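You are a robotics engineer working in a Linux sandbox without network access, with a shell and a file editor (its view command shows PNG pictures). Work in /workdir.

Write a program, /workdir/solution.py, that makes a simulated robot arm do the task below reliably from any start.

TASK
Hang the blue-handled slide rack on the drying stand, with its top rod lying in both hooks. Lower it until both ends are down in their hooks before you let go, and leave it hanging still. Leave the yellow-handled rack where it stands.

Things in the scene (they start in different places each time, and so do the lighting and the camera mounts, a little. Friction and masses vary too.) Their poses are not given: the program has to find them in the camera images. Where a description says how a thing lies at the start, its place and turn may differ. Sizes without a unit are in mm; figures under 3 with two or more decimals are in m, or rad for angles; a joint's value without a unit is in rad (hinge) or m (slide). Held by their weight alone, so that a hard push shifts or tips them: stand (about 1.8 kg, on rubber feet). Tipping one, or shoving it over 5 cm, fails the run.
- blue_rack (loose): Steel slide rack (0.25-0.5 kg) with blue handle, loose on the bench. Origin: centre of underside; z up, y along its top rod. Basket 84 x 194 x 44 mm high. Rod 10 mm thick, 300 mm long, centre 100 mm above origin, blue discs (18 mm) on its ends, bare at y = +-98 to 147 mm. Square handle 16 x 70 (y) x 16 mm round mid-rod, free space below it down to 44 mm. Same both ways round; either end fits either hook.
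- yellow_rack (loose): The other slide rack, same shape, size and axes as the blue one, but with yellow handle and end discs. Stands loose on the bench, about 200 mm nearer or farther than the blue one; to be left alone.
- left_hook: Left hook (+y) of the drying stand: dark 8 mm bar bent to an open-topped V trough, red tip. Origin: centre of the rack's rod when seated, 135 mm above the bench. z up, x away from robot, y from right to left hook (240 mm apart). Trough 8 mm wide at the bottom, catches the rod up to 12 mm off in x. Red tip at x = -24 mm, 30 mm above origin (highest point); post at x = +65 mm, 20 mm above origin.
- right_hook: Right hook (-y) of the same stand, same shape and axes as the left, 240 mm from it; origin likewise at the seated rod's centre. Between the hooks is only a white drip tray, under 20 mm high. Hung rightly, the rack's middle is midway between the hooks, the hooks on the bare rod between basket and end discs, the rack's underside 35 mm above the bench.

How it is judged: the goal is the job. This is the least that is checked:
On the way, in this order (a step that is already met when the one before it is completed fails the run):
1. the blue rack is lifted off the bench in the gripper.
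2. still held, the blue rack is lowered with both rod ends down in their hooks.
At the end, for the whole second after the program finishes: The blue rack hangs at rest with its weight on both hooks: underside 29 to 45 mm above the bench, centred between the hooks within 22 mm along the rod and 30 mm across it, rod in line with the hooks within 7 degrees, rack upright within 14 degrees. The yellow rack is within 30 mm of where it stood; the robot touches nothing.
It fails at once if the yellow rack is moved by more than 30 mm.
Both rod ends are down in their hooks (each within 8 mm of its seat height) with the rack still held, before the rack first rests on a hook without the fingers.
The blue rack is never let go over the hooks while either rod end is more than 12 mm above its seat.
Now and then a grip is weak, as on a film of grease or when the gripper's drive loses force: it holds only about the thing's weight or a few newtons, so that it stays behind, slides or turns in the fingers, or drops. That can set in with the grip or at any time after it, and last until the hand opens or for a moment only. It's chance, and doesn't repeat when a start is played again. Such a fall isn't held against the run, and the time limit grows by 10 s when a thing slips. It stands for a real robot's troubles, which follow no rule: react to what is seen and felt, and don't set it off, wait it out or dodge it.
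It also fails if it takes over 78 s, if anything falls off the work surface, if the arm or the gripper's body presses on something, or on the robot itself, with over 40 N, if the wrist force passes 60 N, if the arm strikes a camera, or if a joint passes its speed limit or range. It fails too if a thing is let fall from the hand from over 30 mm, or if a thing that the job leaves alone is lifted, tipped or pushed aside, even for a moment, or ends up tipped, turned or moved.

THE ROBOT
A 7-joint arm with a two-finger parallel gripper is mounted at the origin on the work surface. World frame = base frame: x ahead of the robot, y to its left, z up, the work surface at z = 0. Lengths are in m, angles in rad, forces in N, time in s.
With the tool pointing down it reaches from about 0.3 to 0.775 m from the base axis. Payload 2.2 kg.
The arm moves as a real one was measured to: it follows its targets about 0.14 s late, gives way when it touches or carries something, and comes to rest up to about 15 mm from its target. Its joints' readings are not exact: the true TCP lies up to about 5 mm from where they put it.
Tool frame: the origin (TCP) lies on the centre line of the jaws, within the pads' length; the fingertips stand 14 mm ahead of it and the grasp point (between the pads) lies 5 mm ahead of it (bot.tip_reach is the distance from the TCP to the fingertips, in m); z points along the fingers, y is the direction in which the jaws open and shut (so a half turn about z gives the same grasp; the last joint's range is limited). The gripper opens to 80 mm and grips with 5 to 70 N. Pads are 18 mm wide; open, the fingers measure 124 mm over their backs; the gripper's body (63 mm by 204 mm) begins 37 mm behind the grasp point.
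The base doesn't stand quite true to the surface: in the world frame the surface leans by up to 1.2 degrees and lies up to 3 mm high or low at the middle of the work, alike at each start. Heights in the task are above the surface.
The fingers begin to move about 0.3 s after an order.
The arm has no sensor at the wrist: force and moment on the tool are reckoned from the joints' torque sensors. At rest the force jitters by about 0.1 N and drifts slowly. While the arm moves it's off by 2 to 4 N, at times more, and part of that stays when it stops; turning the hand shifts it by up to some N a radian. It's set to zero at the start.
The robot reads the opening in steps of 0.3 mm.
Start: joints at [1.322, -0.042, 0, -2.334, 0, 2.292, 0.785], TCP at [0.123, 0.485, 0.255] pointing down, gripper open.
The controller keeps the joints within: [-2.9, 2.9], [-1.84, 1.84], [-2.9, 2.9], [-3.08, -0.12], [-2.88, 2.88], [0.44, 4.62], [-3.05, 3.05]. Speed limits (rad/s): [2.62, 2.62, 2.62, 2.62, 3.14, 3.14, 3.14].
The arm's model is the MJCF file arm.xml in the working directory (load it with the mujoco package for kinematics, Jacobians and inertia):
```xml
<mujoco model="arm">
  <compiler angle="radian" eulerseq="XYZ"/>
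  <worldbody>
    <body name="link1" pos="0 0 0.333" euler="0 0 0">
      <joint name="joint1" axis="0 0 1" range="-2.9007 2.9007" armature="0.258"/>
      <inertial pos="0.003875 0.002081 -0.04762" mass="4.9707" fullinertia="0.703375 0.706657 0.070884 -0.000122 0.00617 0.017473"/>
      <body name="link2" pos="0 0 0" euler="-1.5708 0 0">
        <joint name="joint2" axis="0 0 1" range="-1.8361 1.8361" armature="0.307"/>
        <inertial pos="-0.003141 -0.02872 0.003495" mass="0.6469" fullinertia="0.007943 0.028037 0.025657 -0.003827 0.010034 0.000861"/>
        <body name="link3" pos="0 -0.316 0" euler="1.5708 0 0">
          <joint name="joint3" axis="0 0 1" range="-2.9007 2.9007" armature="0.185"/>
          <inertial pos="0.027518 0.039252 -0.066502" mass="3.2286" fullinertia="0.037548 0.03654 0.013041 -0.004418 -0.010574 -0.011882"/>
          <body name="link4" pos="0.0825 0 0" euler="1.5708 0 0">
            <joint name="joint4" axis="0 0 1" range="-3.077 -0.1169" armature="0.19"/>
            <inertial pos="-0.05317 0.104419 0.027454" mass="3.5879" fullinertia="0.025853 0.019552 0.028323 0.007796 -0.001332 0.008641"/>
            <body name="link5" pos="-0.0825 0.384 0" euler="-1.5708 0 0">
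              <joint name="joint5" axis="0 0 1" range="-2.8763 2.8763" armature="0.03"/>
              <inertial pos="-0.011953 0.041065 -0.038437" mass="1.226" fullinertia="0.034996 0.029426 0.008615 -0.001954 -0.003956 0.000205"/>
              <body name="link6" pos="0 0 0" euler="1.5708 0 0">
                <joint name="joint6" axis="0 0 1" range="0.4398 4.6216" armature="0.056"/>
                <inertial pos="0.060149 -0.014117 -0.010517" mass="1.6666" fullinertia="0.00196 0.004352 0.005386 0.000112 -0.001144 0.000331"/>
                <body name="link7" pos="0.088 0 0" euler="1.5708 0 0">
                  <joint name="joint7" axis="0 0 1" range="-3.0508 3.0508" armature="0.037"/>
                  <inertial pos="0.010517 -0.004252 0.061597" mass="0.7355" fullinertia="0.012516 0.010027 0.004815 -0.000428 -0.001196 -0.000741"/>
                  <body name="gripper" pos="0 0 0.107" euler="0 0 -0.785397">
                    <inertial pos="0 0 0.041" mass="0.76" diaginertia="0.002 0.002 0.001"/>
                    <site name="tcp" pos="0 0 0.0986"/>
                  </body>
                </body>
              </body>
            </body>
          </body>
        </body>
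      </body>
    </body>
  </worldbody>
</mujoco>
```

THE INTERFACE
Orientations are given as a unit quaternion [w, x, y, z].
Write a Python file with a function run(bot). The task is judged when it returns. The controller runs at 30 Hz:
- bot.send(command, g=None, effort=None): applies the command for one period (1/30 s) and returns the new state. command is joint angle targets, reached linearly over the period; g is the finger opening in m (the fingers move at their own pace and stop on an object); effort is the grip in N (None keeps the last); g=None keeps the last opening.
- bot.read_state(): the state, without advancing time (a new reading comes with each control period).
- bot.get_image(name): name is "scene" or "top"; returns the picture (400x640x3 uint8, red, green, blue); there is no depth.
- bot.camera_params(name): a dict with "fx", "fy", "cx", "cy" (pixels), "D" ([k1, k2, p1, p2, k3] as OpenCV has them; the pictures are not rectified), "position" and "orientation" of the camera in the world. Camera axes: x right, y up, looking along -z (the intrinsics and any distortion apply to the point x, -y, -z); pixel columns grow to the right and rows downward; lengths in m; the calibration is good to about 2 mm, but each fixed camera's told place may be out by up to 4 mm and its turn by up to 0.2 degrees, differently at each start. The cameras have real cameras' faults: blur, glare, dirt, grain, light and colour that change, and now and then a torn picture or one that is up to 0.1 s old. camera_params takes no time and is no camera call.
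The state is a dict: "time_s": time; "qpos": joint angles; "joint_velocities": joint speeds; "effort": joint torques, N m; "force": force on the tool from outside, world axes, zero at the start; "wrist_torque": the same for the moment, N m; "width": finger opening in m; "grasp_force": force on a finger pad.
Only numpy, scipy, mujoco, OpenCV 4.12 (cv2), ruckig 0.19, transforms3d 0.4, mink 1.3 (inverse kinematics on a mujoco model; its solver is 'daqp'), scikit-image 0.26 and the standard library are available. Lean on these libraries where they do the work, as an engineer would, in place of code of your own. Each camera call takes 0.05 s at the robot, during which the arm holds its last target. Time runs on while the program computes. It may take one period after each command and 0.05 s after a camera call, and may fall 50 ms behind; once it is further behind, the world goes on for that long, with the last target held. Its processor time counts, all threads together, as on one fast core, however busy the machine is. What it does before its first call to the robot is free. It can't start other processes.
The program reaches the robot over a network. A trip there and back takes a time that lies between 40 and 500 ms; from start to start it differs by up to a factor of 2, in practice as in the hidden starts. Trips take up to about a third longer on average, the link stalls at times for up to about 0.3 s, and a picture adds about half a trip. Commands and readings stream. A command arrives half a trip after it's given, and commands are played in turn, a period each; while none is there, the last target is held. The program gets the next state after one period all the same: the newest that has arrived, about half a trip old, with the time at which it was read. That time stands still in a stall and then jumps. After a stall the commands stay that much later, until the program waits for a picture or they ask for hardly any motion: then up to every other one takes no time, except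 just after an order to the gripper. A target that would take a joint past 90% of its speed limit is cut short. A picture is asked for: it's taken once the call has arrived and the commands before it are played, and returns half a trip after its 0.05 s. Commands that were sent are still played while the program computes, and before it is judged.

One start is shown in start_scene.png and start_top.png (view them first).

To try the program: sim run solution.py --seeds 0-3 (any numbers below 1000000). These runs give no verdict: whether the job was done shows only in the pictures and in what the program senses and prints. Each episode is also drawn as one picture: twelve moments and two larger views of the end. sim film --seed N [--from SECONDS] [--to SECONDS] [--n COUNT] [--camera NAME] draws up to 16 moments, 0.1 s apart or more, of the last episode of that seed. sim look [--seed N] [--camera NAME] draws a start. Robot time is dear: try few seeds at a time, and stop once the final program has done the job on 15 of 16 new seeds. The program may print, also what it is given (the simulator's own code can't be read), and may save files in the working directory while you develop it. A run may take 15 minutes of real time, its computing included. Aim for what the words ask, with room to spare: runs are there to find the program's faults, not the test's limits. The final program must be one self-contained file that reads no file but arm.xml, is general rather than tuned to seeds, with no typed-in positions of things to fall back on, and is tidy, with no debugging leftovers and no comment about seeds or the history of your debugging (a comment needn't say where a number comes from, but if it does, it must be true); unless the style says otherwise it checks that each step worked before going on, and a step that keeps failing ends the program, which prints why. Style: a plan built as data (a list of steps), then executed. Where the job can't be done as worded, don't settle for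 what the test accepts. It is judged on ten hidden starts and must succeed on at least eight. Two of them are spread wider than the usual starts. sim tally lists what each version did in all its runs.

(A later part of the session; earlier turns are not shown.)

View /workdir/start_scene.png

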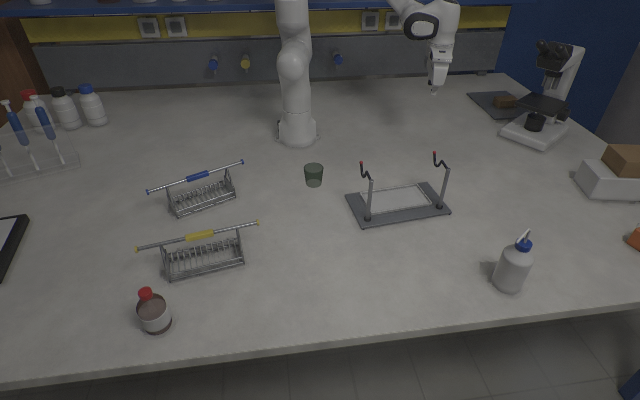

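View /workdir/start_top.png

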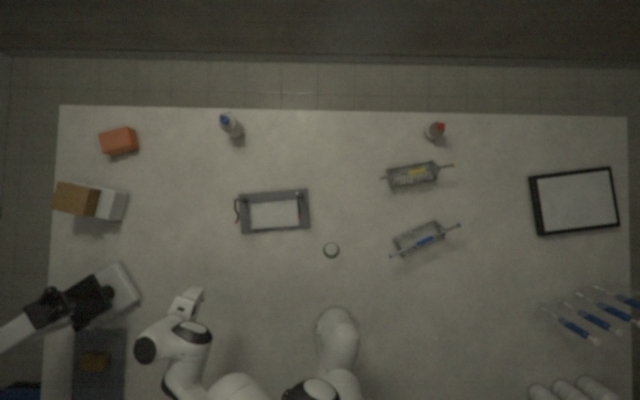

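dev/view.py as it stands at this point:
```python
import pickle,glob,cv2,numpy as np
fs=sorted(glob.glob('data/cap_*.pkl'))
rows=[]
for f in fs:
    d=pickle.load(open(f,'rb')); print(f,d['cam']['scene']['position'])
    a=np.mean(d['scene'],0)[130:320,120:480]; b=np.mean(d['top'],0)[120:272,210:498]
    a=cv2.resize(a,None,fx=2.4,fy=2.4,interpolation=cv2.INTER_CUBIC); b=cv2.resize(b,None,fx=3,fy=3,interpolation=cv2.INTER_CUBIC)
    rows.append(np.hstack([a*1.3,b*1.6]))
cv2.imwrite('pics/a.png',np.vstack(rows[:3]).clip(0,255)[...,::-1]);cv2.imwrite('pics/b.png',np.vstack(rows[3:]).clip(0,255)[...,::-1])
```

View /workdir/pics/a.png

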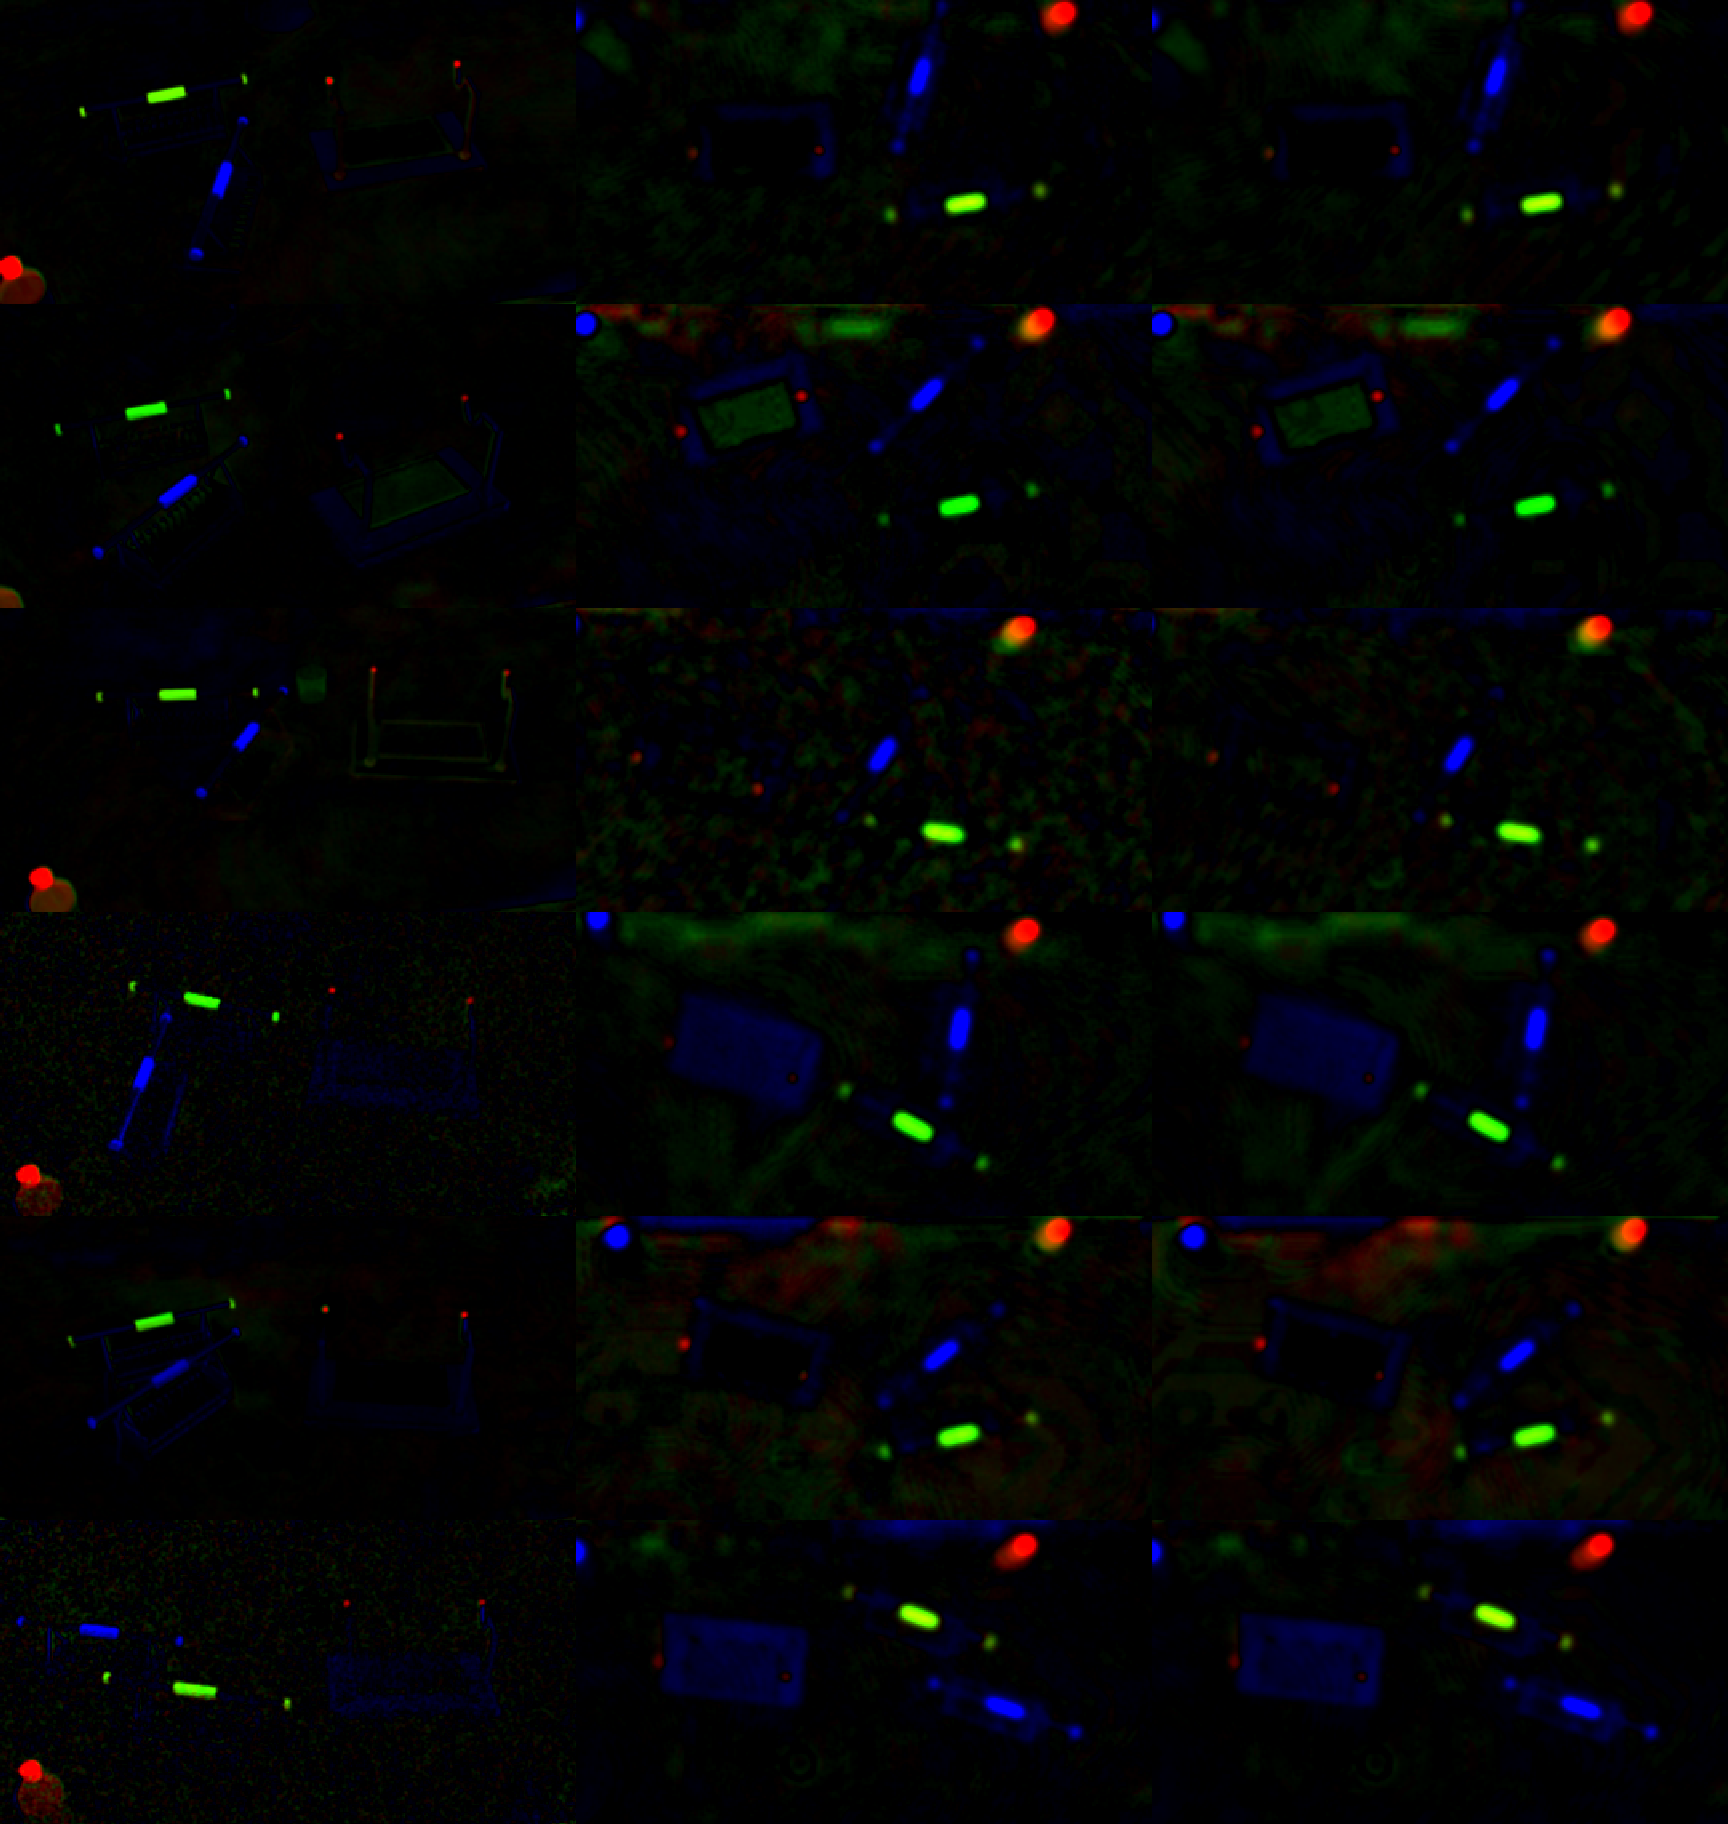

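```bash
cd /workdir; cat > dev/p_head.py <<'E'
"""Hang the blue slide rack on the drying stand.

Two fixed cameras find the racks by their coloured handles and end discs and the stand by
its red tips. The job is a list of steps (PLAN). Each step checks its own result; a failed
step names the step to go back to, and one that keeps failing ends the program.
"""
from dataclasses import dataclass

import cv2
import mink
import mujoco
import numpy as np
import ruckig
from scipy import ndimage
from scipy.optimize import least_squares
from scipy.spatial.transform import Rotation

# Sizes of the things (m).
ROD_HALF = 0.150
ROD_HEIGHT = 0.100
HANDLE_SIDE = 0.016
BASKET_HALF = np.array([0.042, 0.097])
HOOK_HALF = 0.120
SEAT_HEIGHT = 0.135
TIP_X, TIP_Z = -0.024, 0.030
POST_X = 0.065

UP = np.array([0.0, 0.0, 1.0])
ENDS = np.array([[-1.0], [1.0]])
DT = 1 / 30


class StepFailed(Exception):
    """A step did not have the result it is there for."""


def direction(heading, slope=0.0):
    """Unit vector(s) with the given heading and rise, both as angles."""
    heading, slope = np.broadcast_arrays(heading, slope)
    return np.stack([np.cos(heading) * np.cos(slope), np.sin(heading) * np.cos(slope),
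                     np.sin(slope)], axis=-1)


def half_turn(angle):
    """The angle brought into +-90 degrees: a rod is the same both ways round."""
    return (angle + np.pi / 2) % np.pi - np.pi / 2


# The pose of a rod is [x, y, z, heading, slope]: its middle and its direction.
# The stand's pose is that of a rod seated in its hooks.

def rod_points(pose, half=ROD_HALF):
    """The two points of a rod that lie `half` from its middle."""
    return pose[:3] + ENDS * half * direction(pose[3], pose[4])


def across(pose):
    """The level unit vector square to a rod; for the stand it points from tips to posts."""
    return direction(pose[3] - np.pi / 2)


def rack_marks(pose):
    """The two discs and the handle."""
    return np.vstack([rod_points(pose), pose[:3]])


def stand_marks(pose):
    """The two red tips."""
    return rod_points(pose, HOOK_HALF) + TIP_X * across(pose) + TIP_Z * UP

E
cat > dev/p_vision.py <<'E'

# ---------------------------------------------------------------- vision

class Camera:
    """A calibrated camera, in OpenCV's axes."""

    def __init__(self, params):
        self.K = np.array([[params["fx"], 0, params["cx"]],
                           [0, params["fy"], params["cy"]], [0, 0, 1.0]])
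        self.D = np.asarray(params["D"], float)
        self.position = np.asarray(params["position"], float)
        turn = Rotation.from_quat(np.roll(params["orientation"], -1))
        self.R = turn.as_matrix() @ np.diag([1.0, -1.0, -1.0])
        self.trim = np.zeros(6)  # shift and turn of the mount against its told pose

    def mount(self):
        return self.position + self.trim[:3], cv2.Rodrigues(self.trim[3:])[0] @ self.R

    def project(self, points):
        position, R = self.mount()
        local = (np.reshape(points, (-1, 3)) - position) @ R
        pixels = cv2.projectPoints(local, np.zeros(3), np.zeros(3), self.K, self.D)[0]
        return pixels.reshape(np.shape(points)[:-1] + (2,))

    def at_height(self, pixel, z):
        """The point(s) at height z that are seen at a pixel."""
        position, R = self.mount()
        flat = cv2.undistortPoints(np.reshape(pixel, (1, 1, 2)).astype(float), self.K, self.D)
        ray = R @ np.append(flat.ravel(), 1.0)
        return position + np.multiply.outer((z - position[2]) / ray[2], ray)


class View:
    """One camera's picture, as maps of how much each colour stands out from its surroundings."""

    def __init__(self, camera, frames):
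        self.camera = camera
        frames = np.asarray(frames, np.float32)
        if len(frames) == 3:  # the median of three drops a torn picture
            image = frames.sum(0) - frames.max(0) - frames.min(0)
        else:
            image = frames.mean(0)
        rows, columns = image.shape[:2]
        bench = image[rows // 3:2 * rows // 3:2, columns // 4:3 * columns // 4:2]
        self.image = cv2.GaussianBlur(image / np.median(bench, axis=(0, 1)), (0, 0), 0.8)
        self.maps = {}

    def colour_map(self, colour):
        if colour not in self.maps:
            r, g, b = cv2.split(self.image)
            excess = {"red": r - (g + b) / 2, "yellow": (r + g) / 2 - b,
                      "blue": b - (r + g) / 2}[colour]
            chroma = excess / ((r + g + b) / 3 + 0.3)
            smooth = cv2.GaussianBlur(chroma, (0, 0), 1.0)
            ground = cv2.morphologyEx(smooth, cv2.MORPH_OPEN, np.ones((13, 13), np.uint8))
            self.maps[colour] = smooth - cv2.blur(ground, (5, 5))
        return self.maps[colour]

    def blob(self, colour, peak):
        """Centre, area and strength of the coloured patch around a peak (column, row)."""
        full = self.colour_map(colour)
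        left, top = np.maximum(np.asarray(peak) - 24, 0)
        patch = full[top:peak[1] + 25, left:peak[0] + 25]
        strength = full[peak[1], peak[0]]
        weight = patch - 0.6 * strength
        labels = ndimage.label(weight > 0)[0]
        mask = labels == labels[peak[1] - top, peak[0] - left]
        row, column = ndimage.center_of_mass(weight * mask)
        return np.array([left + column, top + row]), mask.sum(), strength

    def blobs(self, colour, floor, areas):
        """Centres and strengths of the patches stronger than floor with an area in a range."""
        full = self.colour_map(colour)
        rows, columns = np.nonzero((full >= cv2.dilate(full, np.ones((7, 7)))) & (full > floor))
        found = []
        for i in np.argsort(-full[rows, columns])[:120]:
            centre, area, strength = self.blob(colour, (columns[i], rows[i]))
            if areas[0] <= area <= areas[1] and all(np.hypot(*(centre - c)) > 3 for c, _ in found):
                found.append((centre, strength))
        return found

    def support(self, colour, points):
        """How much of the colour is seen close to each of the points."""
        pixels = self.camera.project(points)
        spread = cv2.GaussianBlur(cv2.dilate(self.colour_map(colour), np.ones((3, 3))), (0, 0), 1.5)
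        return ndimage.map_coordinates(spread, [pixels[..., 1], pixels[..., 0]], order=1)

    def mark(self, colour, point, areas, reach=4):
        """The pixel of the mark that is expected at a point, or NaN if it isn't seen there."""
        full = self.colour_map(colour)
        expected = self.camera.project(point)
        corner = np.rint(expected).astype(int) - reach
        if np.all(corner >= 0) and np.all(corner + 2 * reach < full.shape[::-1]):
            window = full[corner[1]:, corner[0]:][:2 * reach + 1, :2 * reach + 1]
            _, strength, _, peak = cv2.minMaxLoc(window)
            if strength > FAINTEST:
                centre, area, _ = self.blob(colour, corner + peak)
                if areas[0] <= area <= areas[1] and np.hypot(*(centre - expected)) <= reach + 1:
                    return centre
        return np.full(2, np.nan)


FAINTEST = 0.035
SPOT_AREAS = (3, 70)
HANDLE_AREAS = (25, 300)
PIXEL_ERROR = np.array([0.35, 0.5])  # scene, top
CAMERAS = ("scene", "top")


@dataclass
class Sighting:
    """A thing's pose and the pixels [camera, mark] it rests on; NaN for marks not seen."""
    pose: np.ndarray
    marks: callable
    pixels: np.ndarray

    @property
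    def seen(self):
        return ~np.isnan(self.pixels[..., 0])

    def misfit(self, cameras, pose):
        """Where the marks would be seen less where they are, in units of the pixel error."""
        points = self.marks(pose)
        error = np.array([camera.project(points) for camera in cameras]) - self.pixels
        return np.nan_to_num(error / PIXEL_ERROR[:, None, None]).ravel()


def fit_marks(views, colour, marks, areas, guess, doubt):
    """Refine a guessed pose, good to about `doubt`, on the marks seen near where it puts them."""
    cameras = [view.camera for view in views]
    sighting = Sighting(guess, marks, None)
    for _ in range(2):
        sighting.pixels = np.array([[view.mark(colour, point, area)
                                     for point, area in zip(marks(sighting.pose), areas)]
                                    for view in views])
        sighting.pose = least_squares(
            lambda pose: np.append(sighting.misfit(cameras, pose), (pose - guess) / doubt),
            sighting.pose, x_scale=doubt, loss="soft_l1", f_scale=2.0, ftol=1e-4).x
    return sighting


def disc_support(views, colour, poses):
    """How well each of many rod poses puts its discs on the colour."""
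    reach = ROD_HALF * direction(poses[:, 3], poses[:, 4])
    ends = np.stack([poses[:, :3] - reach, poses[:, :3] + reach])
    return sum(np.sqrt(view.support(colour, ends).clip(0, 0.3)).sum(0) for view in views)


def in_reach(point):
    return 0.2 < np.hypot(point[0], point[1]) < 0.9 and point[0] > 0


def find_rack(views, colour):
    """Find a rack that is not in the hand: its handle in both views, then its discs around it."""
    scene, top = views
    heights = np.arange(0.0, 0.22, 0.002)
    turns = np.radians(np.mgrid[0:180:1.5, -45:46:3.0].reshape(2, -1).T)
    top_handles = [pixel for pixel, _ in top.blobs(colour, 0.1, HANDLE_AREAS)]
    best, best_score = None, 0.0
    for pixel, _ in scene.blobs(colour, 0.15, HANDLE_AREAS):
        ray = scene.camera.at_height(pixel, heights)
        trace = top.camera.project(ray)
        for other in top_handles:
            gaps = np.linalg.norm(trace - other, axis=1)
            middle = ray[gaps.argmin()]
            if gaps.min() < 5 and in_reach(middle):
                poses = np.hstack([np.tile(middle, (len(turns), 1)), turns])
                scores = disc_support(views, colour, poses) - 0.2 * np.abs(poses[:, 4])
                if scores.max() > best_score:
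                    best, best_score = poses[scores.argmax()], scores.max()
    if best is None:
        raise StepFailed(f"no {colour} handle in sight")
    rack = fit_marks(views, colour, rack_marks, [SPOT_AREAS, SPOT_AREAS, HANDLE_AREAS],
                     best, np.array([0.01, 0.01, 0.01, 0.1, 0.1]))
    if rack.seen[:, :2].sum() < 2:
        raise StepFailed(f"the {colour} rack's discs are not in sight")
    return rack


def find_stand(views):
    """Find the pair of red spots that lie as the hooks' tips do."""
    scene, top = views
    spots = [(scene.camera.at_height(pixel, SEAT_HEIGHT + TIP_Z), strength)
             for pixel, strength in scene.blobs("red", 0.08, SPOT_AREAS)]
    spots = [(point, np.sqrt(strength * max(top.support("red", point[None])[0], 0.01)))
             for point, strength in spots if in_reach(point)]
    best, best_score = None, 0.0
    for right, right_score in spots:
        for left, left_score in spots:
            span = left - right
            if span[1] > 0 and abs(np.linalg.norm(span) - 2 * HOOK_HALF) < 0.015:
                if right_score * left_score > best_score:
                    best = np.array([*(left + right) / 2, np.arctan2(span[1], span[0]), 0.0])
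                    best_score = right_score * left_score
    if best is None:
        raise StepFailed("the hooks' red tips are not in sight")
    best[:3] -= TIP_X * across(best) + TIP_Z * UP
    stand = fit_marks(views, "red", stand_marks, [SPOT_AREAS] * 2,
                      best, np.array([0.02, 0.02, 0.006, 0.1, 0.015]))
    if not stand.seen[0].all():
        raise StepFailed("the hooks' red tips are not clear")
    return stand


def reconcile(cameras, sightings, heights):
    """Trim the camera mounts and the poses so that both views agree on things on one bench.

    Returns the bench's plane: z = plane . [1, x, y].
    """
    middle = np.mean([sighting.pose[:2] for sighting in sightings], axis=0)
    doubt = np.array(([0.0025] * 3 + [0.002] * 3) * 2 + [0.003, 0.012, 0.012])

    def unpack(x):
        for camera, trim in zip(cameras, x[:12].reshape(2, 6)):
            camera.trim = trim.copy()
        return np.array([x[12] - x[13:15] @ middle, x[13], x[14]]), x[15:].reshape(-1, 5)

    def residuals(x):
        plane, poses = unpack(x)
        parts = [x[:15] / doubt]
        for sighting, pose, height in zip(sightings, poses, heights):
            ends = rod_points(pose)
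            parts += [sighting.misfit(cameras, pose),
                      (ends[:, 2] - ends[:, :2] @ plane[1:] - plane[0] - height) / 0.001]
        return np.concatenate(parts)

    start = np.concatenate([np.zeros(15)] + [sighting.pose for sighting in sightings])
    plane, poses = unpack(least_squares(residuals, start, x_scale=0.003, loss="soft_l1",
                                        f_scale=2.0, ftol=1e-3, max_nfev=15).x)
    for sighting, pose in zip(sightings, poses):
        sighting.pose = pose
    return plane

E
cat > dev/tv.py <<'E'
import pickle,glob,time,sys
exec(open('dev/p_head.py').read()+open('dev/p_vision.py').read())
np.set_printoptions(precision=4,suppress=True,linewidth=200)
for f in sorted(glob.glob('data/cap_*.pkl')):
    d=pickle.load(open(f,'rb'))
    for sl in (slice(0,3),slice(3,4)):
        t=time.process_time()
        cams=[Camera(d['cam'][n]) for n in CAMERAS]
        views=[View(c,d[n][sl]) for c,n in zip(cams,CAMERAS)]
        S=[find_rack(views,'blue'),find_rack(views,'yellow'),find_stand(views)]
        raw=[s.pose.copy() for s in S]
        pl=reconcile(cams,S,[.1,.1,.135])
        print(f,'cpu %.2f'%(time.process_time()-t),'plane',pl,'mid',pl@[1,.55,0])
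        for s,r,c in zip(S,raw,['blue','yellow','red']):
            info=[[('%d/%.2f'%v.blob(c,np.rint(p).astype(int))[1:] if p[0]==p[0] else '-') for p in px] for v,px in zip(views,s.pixels)]
            print('  ',s.pose,(r-s.pose)[:3]*1000,'%.1f'%np.abs(s.misfit(cams,s.pose)).max(),info)
E
python dev/tv.py
```

```text
Traceback (most recent call last):
  File "/workdir/dev/tv.py", line 10, in <module>
    S=[find_rack(views,'blue'),find_rack(views,'yellow'),find_stand(views)]
       ~~~~~~~~~^^^^^^^^^^^^^^
  File "<string>", line 246, in find_rack
StepFailed: the blue rack's discs are not in sight
```

```bash
cd /workdir; cat > dev/t2.py <<'E'
import pickle,glob,time,sys
exec(open('dev/p_head.py').read()+open('dev/p_vision.py').read())
np.set_printoptions(precision=4,suppress=True,linewidth=200)
rows=[]
for f in sorted(glob.glob('data/cap_*.pkl')):
    d=pickle.load(open(f,'rb'))
    cams=[Camera(d['cam'][n]) for n in CAMERAS]
    views=[View(c,d[n][:3]) for c,n in zip(cams,CAMERAS)]
    m=[np.dstack([v.colour_map(c) for c in('red','yellow','blue')]) for v in views]
    a=m[0][130:320,120:480]; b=m[1][120:272,210:498]
    a=cv2.resize(a,None,fx=2,fy=2,interpolation=cv2.INTER_NEAREST); b=cv2.resize(b,None,fx=2.5,fy=2.5,interpolation=cv2.INTER_NEAREST)
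    rows.append(np.hstack([a*600,b*1500]))
    if len(rows)==1:
      for v in views:
        for p,s in v.blobs('blue',.05,(1,500)):
            if 130<p[1]<320 and 120<p[0]<500: print(p,v.blob('blue',np.rint(p).astype(int)))
        print()
cv2.imwrite('pics/a.png',np.vstack(rows[:5]).clip(0,255)[...,::-1].astype(np.uint8))
E
python dev/t2.py
```

View /workdir/pics/a.png

```text
[258.4358 240.6166] (array([258.4306, 240.6358]), np.int64(121), np.float32(0.49856153))
[242.1048 287.2639] (array([242.1048, 287.2639]), np.int64(27), np.float32(0.35457408))
[271.3047 204.2847] (array([271.3047, 204.2847]), np.int64(15), np.float32(0.2698691))
[406.2014 176.1617] (array([406.1979, 176.1694]), np.int64(23), np.float32(0.069372386))

[381.3969 158.0107] (array([381.3928, 158.0096]), np.int64(62), np.float32(0.2539363))
[208.5092 130.7377] (array([208.5092, 130.7377]), np.int64(49), np.float32(0.1313271))
[370.6684 192.5241] (array([370.6684, 192.5241]), np.int64(24), np.float32(0.052713748))
```

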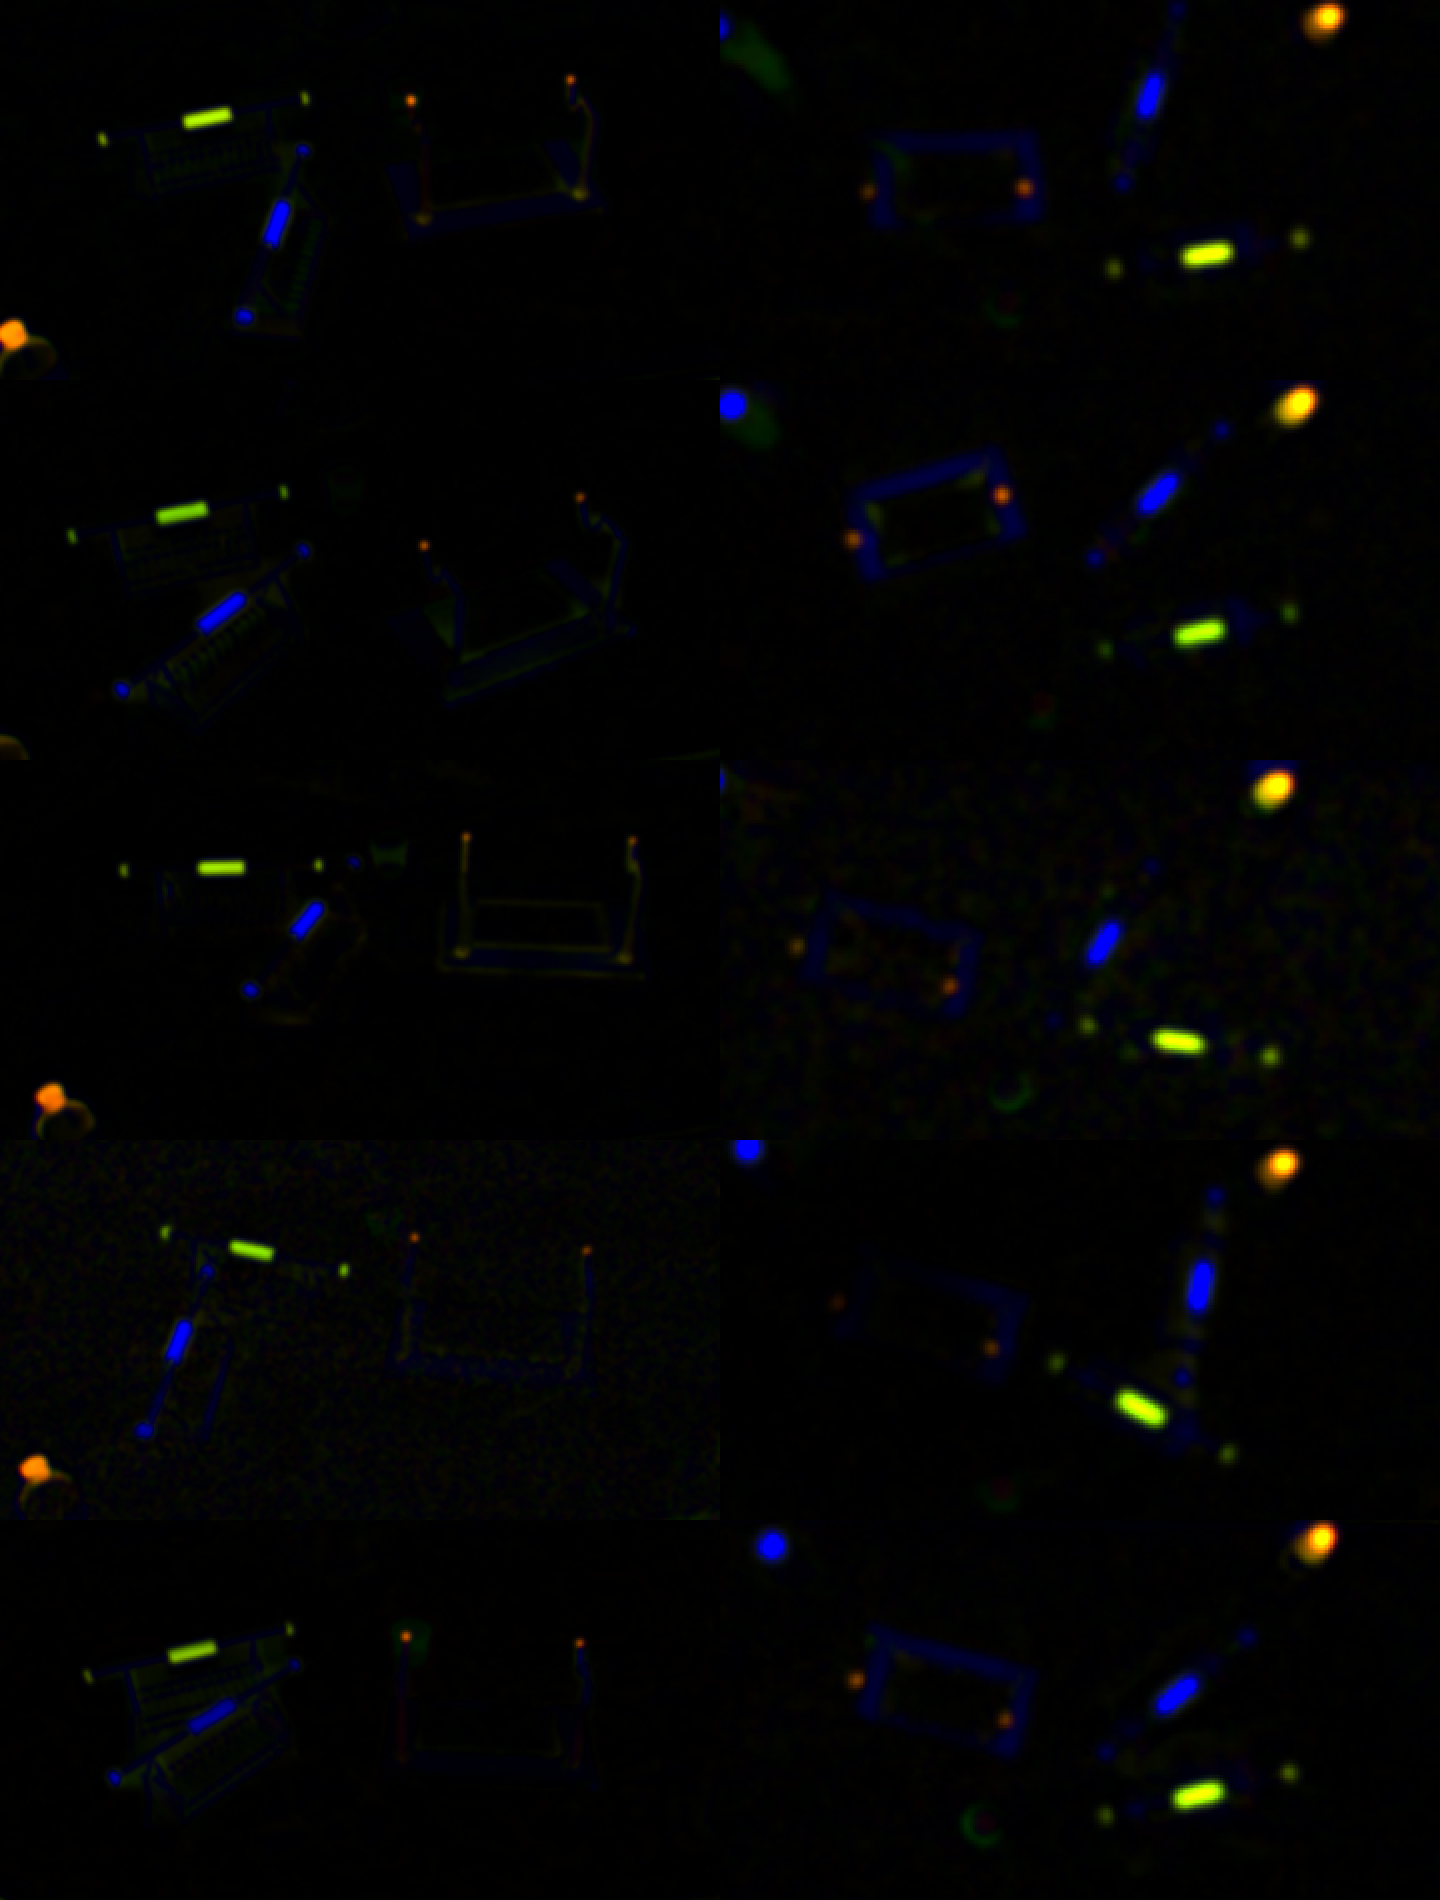

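```bash
cd /workdir; cat > dev/t3.py <<'E'
import pickle,glob,time,sys
exec(open('dev/p_head.py').read()+open('dev/p_vision.py').read())
np.set_printoptions(precision=4,suppress=True,linewidth=200)
for f in sorted(glob.glob('data/cap_*.pkl'))[:1]:
    d=pickle.load(open(f,'rb'))
    cams=[Camera(d['cam'][n]) for n in CAMERAS]
    for a,b in [((258.4,240.6),(381.4,158)),((271.3,204.3),(370.7,192.5))]:
      for z in (.09,.1,.11): print(cams[0].at_height(a,z),cams[1].at_height(b,z))
    print(cams[0].at_height((242.1,287.26),.1))
    views=[View(c,d[n][:3]) for c,n in zip(cams,CAMERAS)]
    o=fit_marks
    def fit_marks(*a):
        r=o(*a); print(a[-2],r); return r
    find_rack(views,'blue')
E
python dev/t3.py
```

```text
[ 0.6851 -0.1654  0.09  ] [ 0.7027 -0.1693  0.09  ]
[ 0.6961 -0.1649  0.1   ] [ 0.7008 -0.1677  0.1   ]
[ 0.7071 -0.1643  0.11  ] [ 0.6988 -0.166   0.11  ]
[ 0.5379 -0.1226  0.09  ] [ 0.5606 -0.1281  0.09  ]
[ 0.5511 -0.1227  0.1   ] [ 0.5598 -0.1268  0.1   ]
[ 0.5642 -0.1228  0.11  ] [ 0.5591 -0.1254  0.11  ]
[ 0.8414 -0.2065  0.1   ]
[ 0.0798 -0.8691  0.188   1.1781  0.6807] Sighting(pose=array([ 0.0772, -0.8698,  0.1865,  1.1781,  0.6807]), marks=<function rack_marks at 0x7f2df3869940>, pixels=array([[[     nan,      nan],
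        [     nan,      nan],
        [ 39.5373, 123.292 ]],

       [[     nan,      nan],
        [     nan,      nan],
        [576.97  , 328.6395]]]))
Traceback (most recent call last):
  File "/workdir/dev/t3.py", line 14, in <module>
    find_rack(views,'blue')
    ~~~~~~~~~^^^^^^^^^^^^^^
  File "<string>", line 246, in find_rack
StepFailed: the blue rack's discs are not in sight
```

```bash
cd /workdir; python - <<'E'
s=open('dev/p_vision.py').read()
a=s.index('def in_reach'); b=s.index('def find_stand')
s=s[:a]+'''def in_reach(point):
    return 0.2 < np.hypot(point[0], point[1]) < 0.87 and point[0] > 0.15


def find_rack(views, colour):
    """Find a rack that is not in the hand: its handle in both views, then its discs around it."""
    scene, top = views
    cameras = [view.camera for view in views]
    heights = np.arange(0.0, 0.22, 0.002)
    turns = np.radians(np.mgrid[0:180:1.5, -45:46:3.0].reshape(2, -1).T)
    top_handles = [pixel for pixel, _ in top.blobs(colour, 0.06, HANDLE_AREAS)]
    best, best_score = None, 0.0
    for pixel, _ in scene.blobs(colour, 0.08, HANDLE_AREAS):
        ray = scene.camera.at_height(pixel, heights)
        trace = top.camera.project(ray)
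        for other in top_handles:
            gaps = np.linalg.norm(trace - other, axis=1)
            middle = ray[gaps.argmin()]
            if gaps.min() > 5 or not in_reach(middle):
                continue
            poses = np.hstack([np.tile(middle, (len(turns), 1)), turns])
            guess = poses[np.argmax(disc_support(views, colour, poses) - 0.2 * np.abs(poses[:, 4]))]
            rack = fit_marks(views, colour, rack_marks, [SPOT_AREAS, SPOT_AREAS, HANDLE_AREAS],
                             guess, np.array([0.01, 0.01, 0.01, 0.1, 0.1]))
            score = rack.seen.sum() - np.abs(rack.misfit(cameras, rack.pose)).mean() / 2
            if rack.seen[:, :2].sum() >= 2 and score > best_score:
                best, best_score = rack, score
    if best is None:
        raise StepFailed(f"the {colour} rack is not in sight")
    return best


'''+s[b:]
s=s.replace('''"red": r - (g + b) / 2,''','''"red": r - g,''').replace("FAINTEST = 0.035","FAINTEST = 0.025")
open('dev/p_vision.py','w').write(s)
E
python dev/tv.py
```

```text
data/cap_1799214165507.pkl cpu 0.17 plane [-0.0031  0.0047 -0.0065] mid -0.0005191654764286575
   [ 0.6982 -0.1658  0.1021  2.8603 -0.0012] [2.6504 0.9509 2.1084] 2.2 [['27/0.35', '15/0.27', '121/0.50'], ['23/0.04', '24/0.05', '62/0.25']]
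   [ 0.4477 -0.2606  0.1005  1.7621 -0.0042] [ 0.6945  0.6282 -0.8986] 0.9 [['12/0.23', '12/0.19', '120/0.43'], ['21/0.06', '20/0.05', '80/0.25']]
   [ 0.5613  0.1532  0.133   1.6277 -0.0047] [ 0.2328  0.4756 -1.8751] 1.2 [['10/0.44', '8/0.32'], ['19/0.09', '19/0.04']]
data/cap_1799214165507.pkl cpu 0.14 plane [-0.0029  0.0046 -0.0061] mid -0.00043984741762152297
   [ 0.698  -0.1657  0.1021  2.8598 -0.0011] [2.6957 0.8596 2.0498] 2.3 [['27/0.36', '15/0.27', '122/0.49'], ['22/0.04', '23/0.05', '62/0.25']]
   [ 0.4474 -0.2604  0.1005  1.7627 -0.0042] [ 0.6862  0.5086 -1.009 ] 0.8 [['13/0.24', '12/0.20', '120/0.43'], ['20/0.06', '21/0.05', '79/0.25']]
   [ 0.5616  0.1533  0.1332  1.6276 -0.0044] [ 0.3853  0.3211 -1.7568] 1.1 [['10/0.44', '8/0.32'], ['20/0.09', '21/0.04']]
data/cap_1799214165933.pkl cpu 0.13 plane [ 0.0028 -0.0074 -0.0017] mid -0.0012917353342821111
   [ 0.6819 -0.208   0.0987  2.3339  0.0073] [ 0.1081 -1.8437 -2.4477] 1.0 [['20/0.31', '14/0.23', '147/0.44'], ['18/0.06', '20/0.07', '64/0.28']]
   [ 0.4579 -0.2629  0.0996  1.7543  0.003 ] [-1.4238 -2.1766 -4.0401] 2.0 [['15/0.17', '12/0.18', '136/0.34'], ['21/0.05', '17/0.04', '79/0.23']]
   [0.6658 0.1662 0.1321 1.8433 0.0019] [-2.202  -0.3785 -4.9285] 1.1 [['9/0.25', '10/0.20'], ['20/0.13', '21/0.08']]
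data/cap_1799214165933.pkl cpu 0.13 plane [ 0.0023 -0.0067 -0.0018] mid -0.001376899952465485
   [ 0.682  -0.2081  0.0988  2.3336  0.007 ] [ 0.0647 -1.751  -2.4611] 1.0 [['20/0.31', '14/0.23', '145/0.43'], ['18/0.07', '19/0.07', '64/0.28']]
   [ 0.4577 -0.263   0.0995  1.7561  0.0023] [-1.5445 -2.0826 -4.102 ] 2.1 [['15/0.17', '15/0.18', '136/0.35'], ['21/0.05', '16/0.04', '79/0.23']]
   [0.6657 0.1661 0.1321 1.8436 0.0019] [-2.2911 -0.238  -5.0175] 1.0 [['10/0.25', '10/0.20'], ['20/0.13', '21/0.08']]
data/cap_1799214166024.pkl cpu 0.16 plane [ 0.0013 -0.0026  0.0003] mid -0.0001278361309120739
   [ 0.5748 -0.1197  0.1008  2.584   0.0079] [4.2576 1.0599 4.8172] 1.7 [['22/0.29', '11/0.17', '100/0.45'], ['22/0.03', '23/0.03', '63/0.27']]
   [ 0.4194 -0.2434  0.0999  1.4237  0.0038] [2.7415 1.1217 1.9309] 0.9 [['14/0.17', '11/0.22', '113/0.39'], ['24/0.09', '21/0.06', '74/0.26']]
   [0.5517 0.2324 0.1344 1.3371 0.0009] [ 1.792  -0.2152  0.5464] 0.9 [['9/0.19', '9/0.16'], ['19/0.07', '20/0.04']]
data/cap_1799214166024.pkl cpu 0.15 plane [ 0.0032 -0.0069  0.0022] mid -0.0005806886752796408
   [ 0.5732 -0.1195  0.0997  2.5818  0.0118] [4.9095 0.9184 4.9877] 1.4 [['22/0.30', '11/0.16', '100/0.45'], ['-', '23/0.04', '63/0.26']]
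   [ 0.4189 -0.2433  0.0996  1.4236  0.0045] [2.9574 0.9502 1.9913] 0.8 [['14/0.17', '11/0.22', '113/0.39'], ['23/0.09', '21/0.07', '81/0.26']]
   [0.552  0.2329 0.1345 1.3376 0.0013] [ 2.0492 -0.483   0.808 ] 0.8 [['8/0.19', '9/0.16'], ['18/0.06', '20/0.05']]
data/cap_1799214166500.pkl cpu 0.15 plane [ 0.0067 -0.0085 -0.005 ] mid 0.00198359306001374
   [ 0.6265 -0.2726  0.1032  2.9349  0.0123] [2.763  0.9635 8.5603] 1.4 [['36/0.25', '18/0.23', '108/0.47'], ['20/0.06', '21/0.07', '74/0.31']]
   [ 0.4355 -0.1784  0.1038  1.0792 -0.0054] [ 3.4265 -0.0579  7.7781] 0.9 [['13/0.22', '15/0.27', '103/0.38'], ['18/0.05', '23/0.04', '85/0.27']]
   [ 0.5852  0.1616  0.1356  1.2862 -0.0055] [ 1.3465 -1.774   5.762 ] 0.7 [['9/0.24', '9/0.19'], ['18/0.05', '21/0.03']]
data/cap_1799214166500.pkl cpu 0.17 plane [ 0.0073 -0.009  -0.0058] mid 0.002328937925792372
   [ 0.6269 -0.2722  0.1038  2.9314  0.0135] [2.4609 0.8605 8.2288] 1.7 [['31/0.31', '17/0.22', '106/0.50'], ['20/0.06', '21/0.06', '74/0.31']]
   [ 0.4363 -0.1785  0.1043  1.0783 -0.0065] [ 2.7491 -0.1059  7.1223] 1.0 [['14/0.19', '17/0.26', '102/0.38'], ['18/0.05', '23/0.04', '85/0.27']]
   [ 0.5858  0.1615  0.1358  1.2862 -0.0063] [ 0.8702 -1.5754  5.2932] 0.7 [['10/0.26', '9/0.19'], ['19/0.05', '19/0.03']]
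Traceback (most recent call last):
  File "/workdir/dev/tv.py", line 10, in <module>
    S=[find_rack(views,'blue'),find_rack(views,'yellow'),find_stand(views)]
                               ~~~~~~~~~^^^^^^^^^^^^^^^^
  File "<string>", line 247, in find_rack
StepFailed: the yellow rack is not in sight
```

```bash
cd /workdir; cat > dev/t3.py <<'E'
import pickle,glob,time,sys
exec(open('dev/p_head.py').read()+open('dev/p_vision.py').read())
np.set_printoptions(precision=4,suppress=True,linewidth=200)
for f in sorted(glob.glob('data/cap_*.pkl'))[4:5]:
    d=pickle.load(open(f,'rb'))
    cams=[Camera(d['cam'][n]) for n in CAMERAS]
    views=[View(c,d[n][:3]) for c,n in zip(cams,CAMERAS)]
    for v in views:
        for p,s in v.blobs('yellow',.06,(1,500)):
            P=v.camera.at_height(p,.1)
            if in_reach(P): print(P,v.blob('yellow',np.rint(p).astype(int)))
        print()
    o=fit_marks
    def fit_marks(*a):
        r=o(*a); print(a[-2],r); return r
    find_rack(views,'yellow')
E
python dev/t3.py
```

```text
[ 0.4349 -0.2568  0.1   ] (array([215.456 , 195.8142]), np.int64(113), np.float32(0.31967694))
[ 0.3988 -0.1082  0.1   ] (array([264.4759, 184.5617]), np.int64(10), np.float32(0.14013793))
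[0.448 0.068 0.1  ] (array([322.5137, 187.6541]), np.int64(14), np.float32(0.13772447))
[ 0.4692 -0.4015  0.1   ] (array([163.5362, 207.5784]), np.int64(15), np.float32(0.122111075))
[0.5134 0.3251 0.1   ] (array([409.1041, 191.1541]), np.int64(8), np.float32(0.1085808))

[ 0.4345 -0.2564  0.1   ] (array([400.9256, 229.3184]), np.int64(83), np.float32(0.27033138))
[ 0.4713 -0.4002  0.1   ] (array([437.0697, 220.5458]), np.int64(17), np.float32(0.060089678))

[ 0.4349 -0.2568  0.1     0.288   0.576 ] Sighting(pose=array([ 0.4345, -0.2568,  0.0997,  0.288 ,  0.576 ]), marks=<function rack_marks at 0x7fd6a903d940>, pixels=array([[[     nan,      nan],
        [     nan,      nan],
        [215.4541, 195.8169]],

       [[     nan,      nan],
        [     nan,      nan],
        [400.9277, 229.3173]]]))
Traceback (most recent call last):
  File "/workdir/dev/t3.py", line 16, in <module>
    find_rack(views,'yellow')
    ~~~~~~~~~^^^^^^^^^^^^^^^^
  File "<string>", line 247, in find_rack
StepFailed: the yellow rack is not in sight
```

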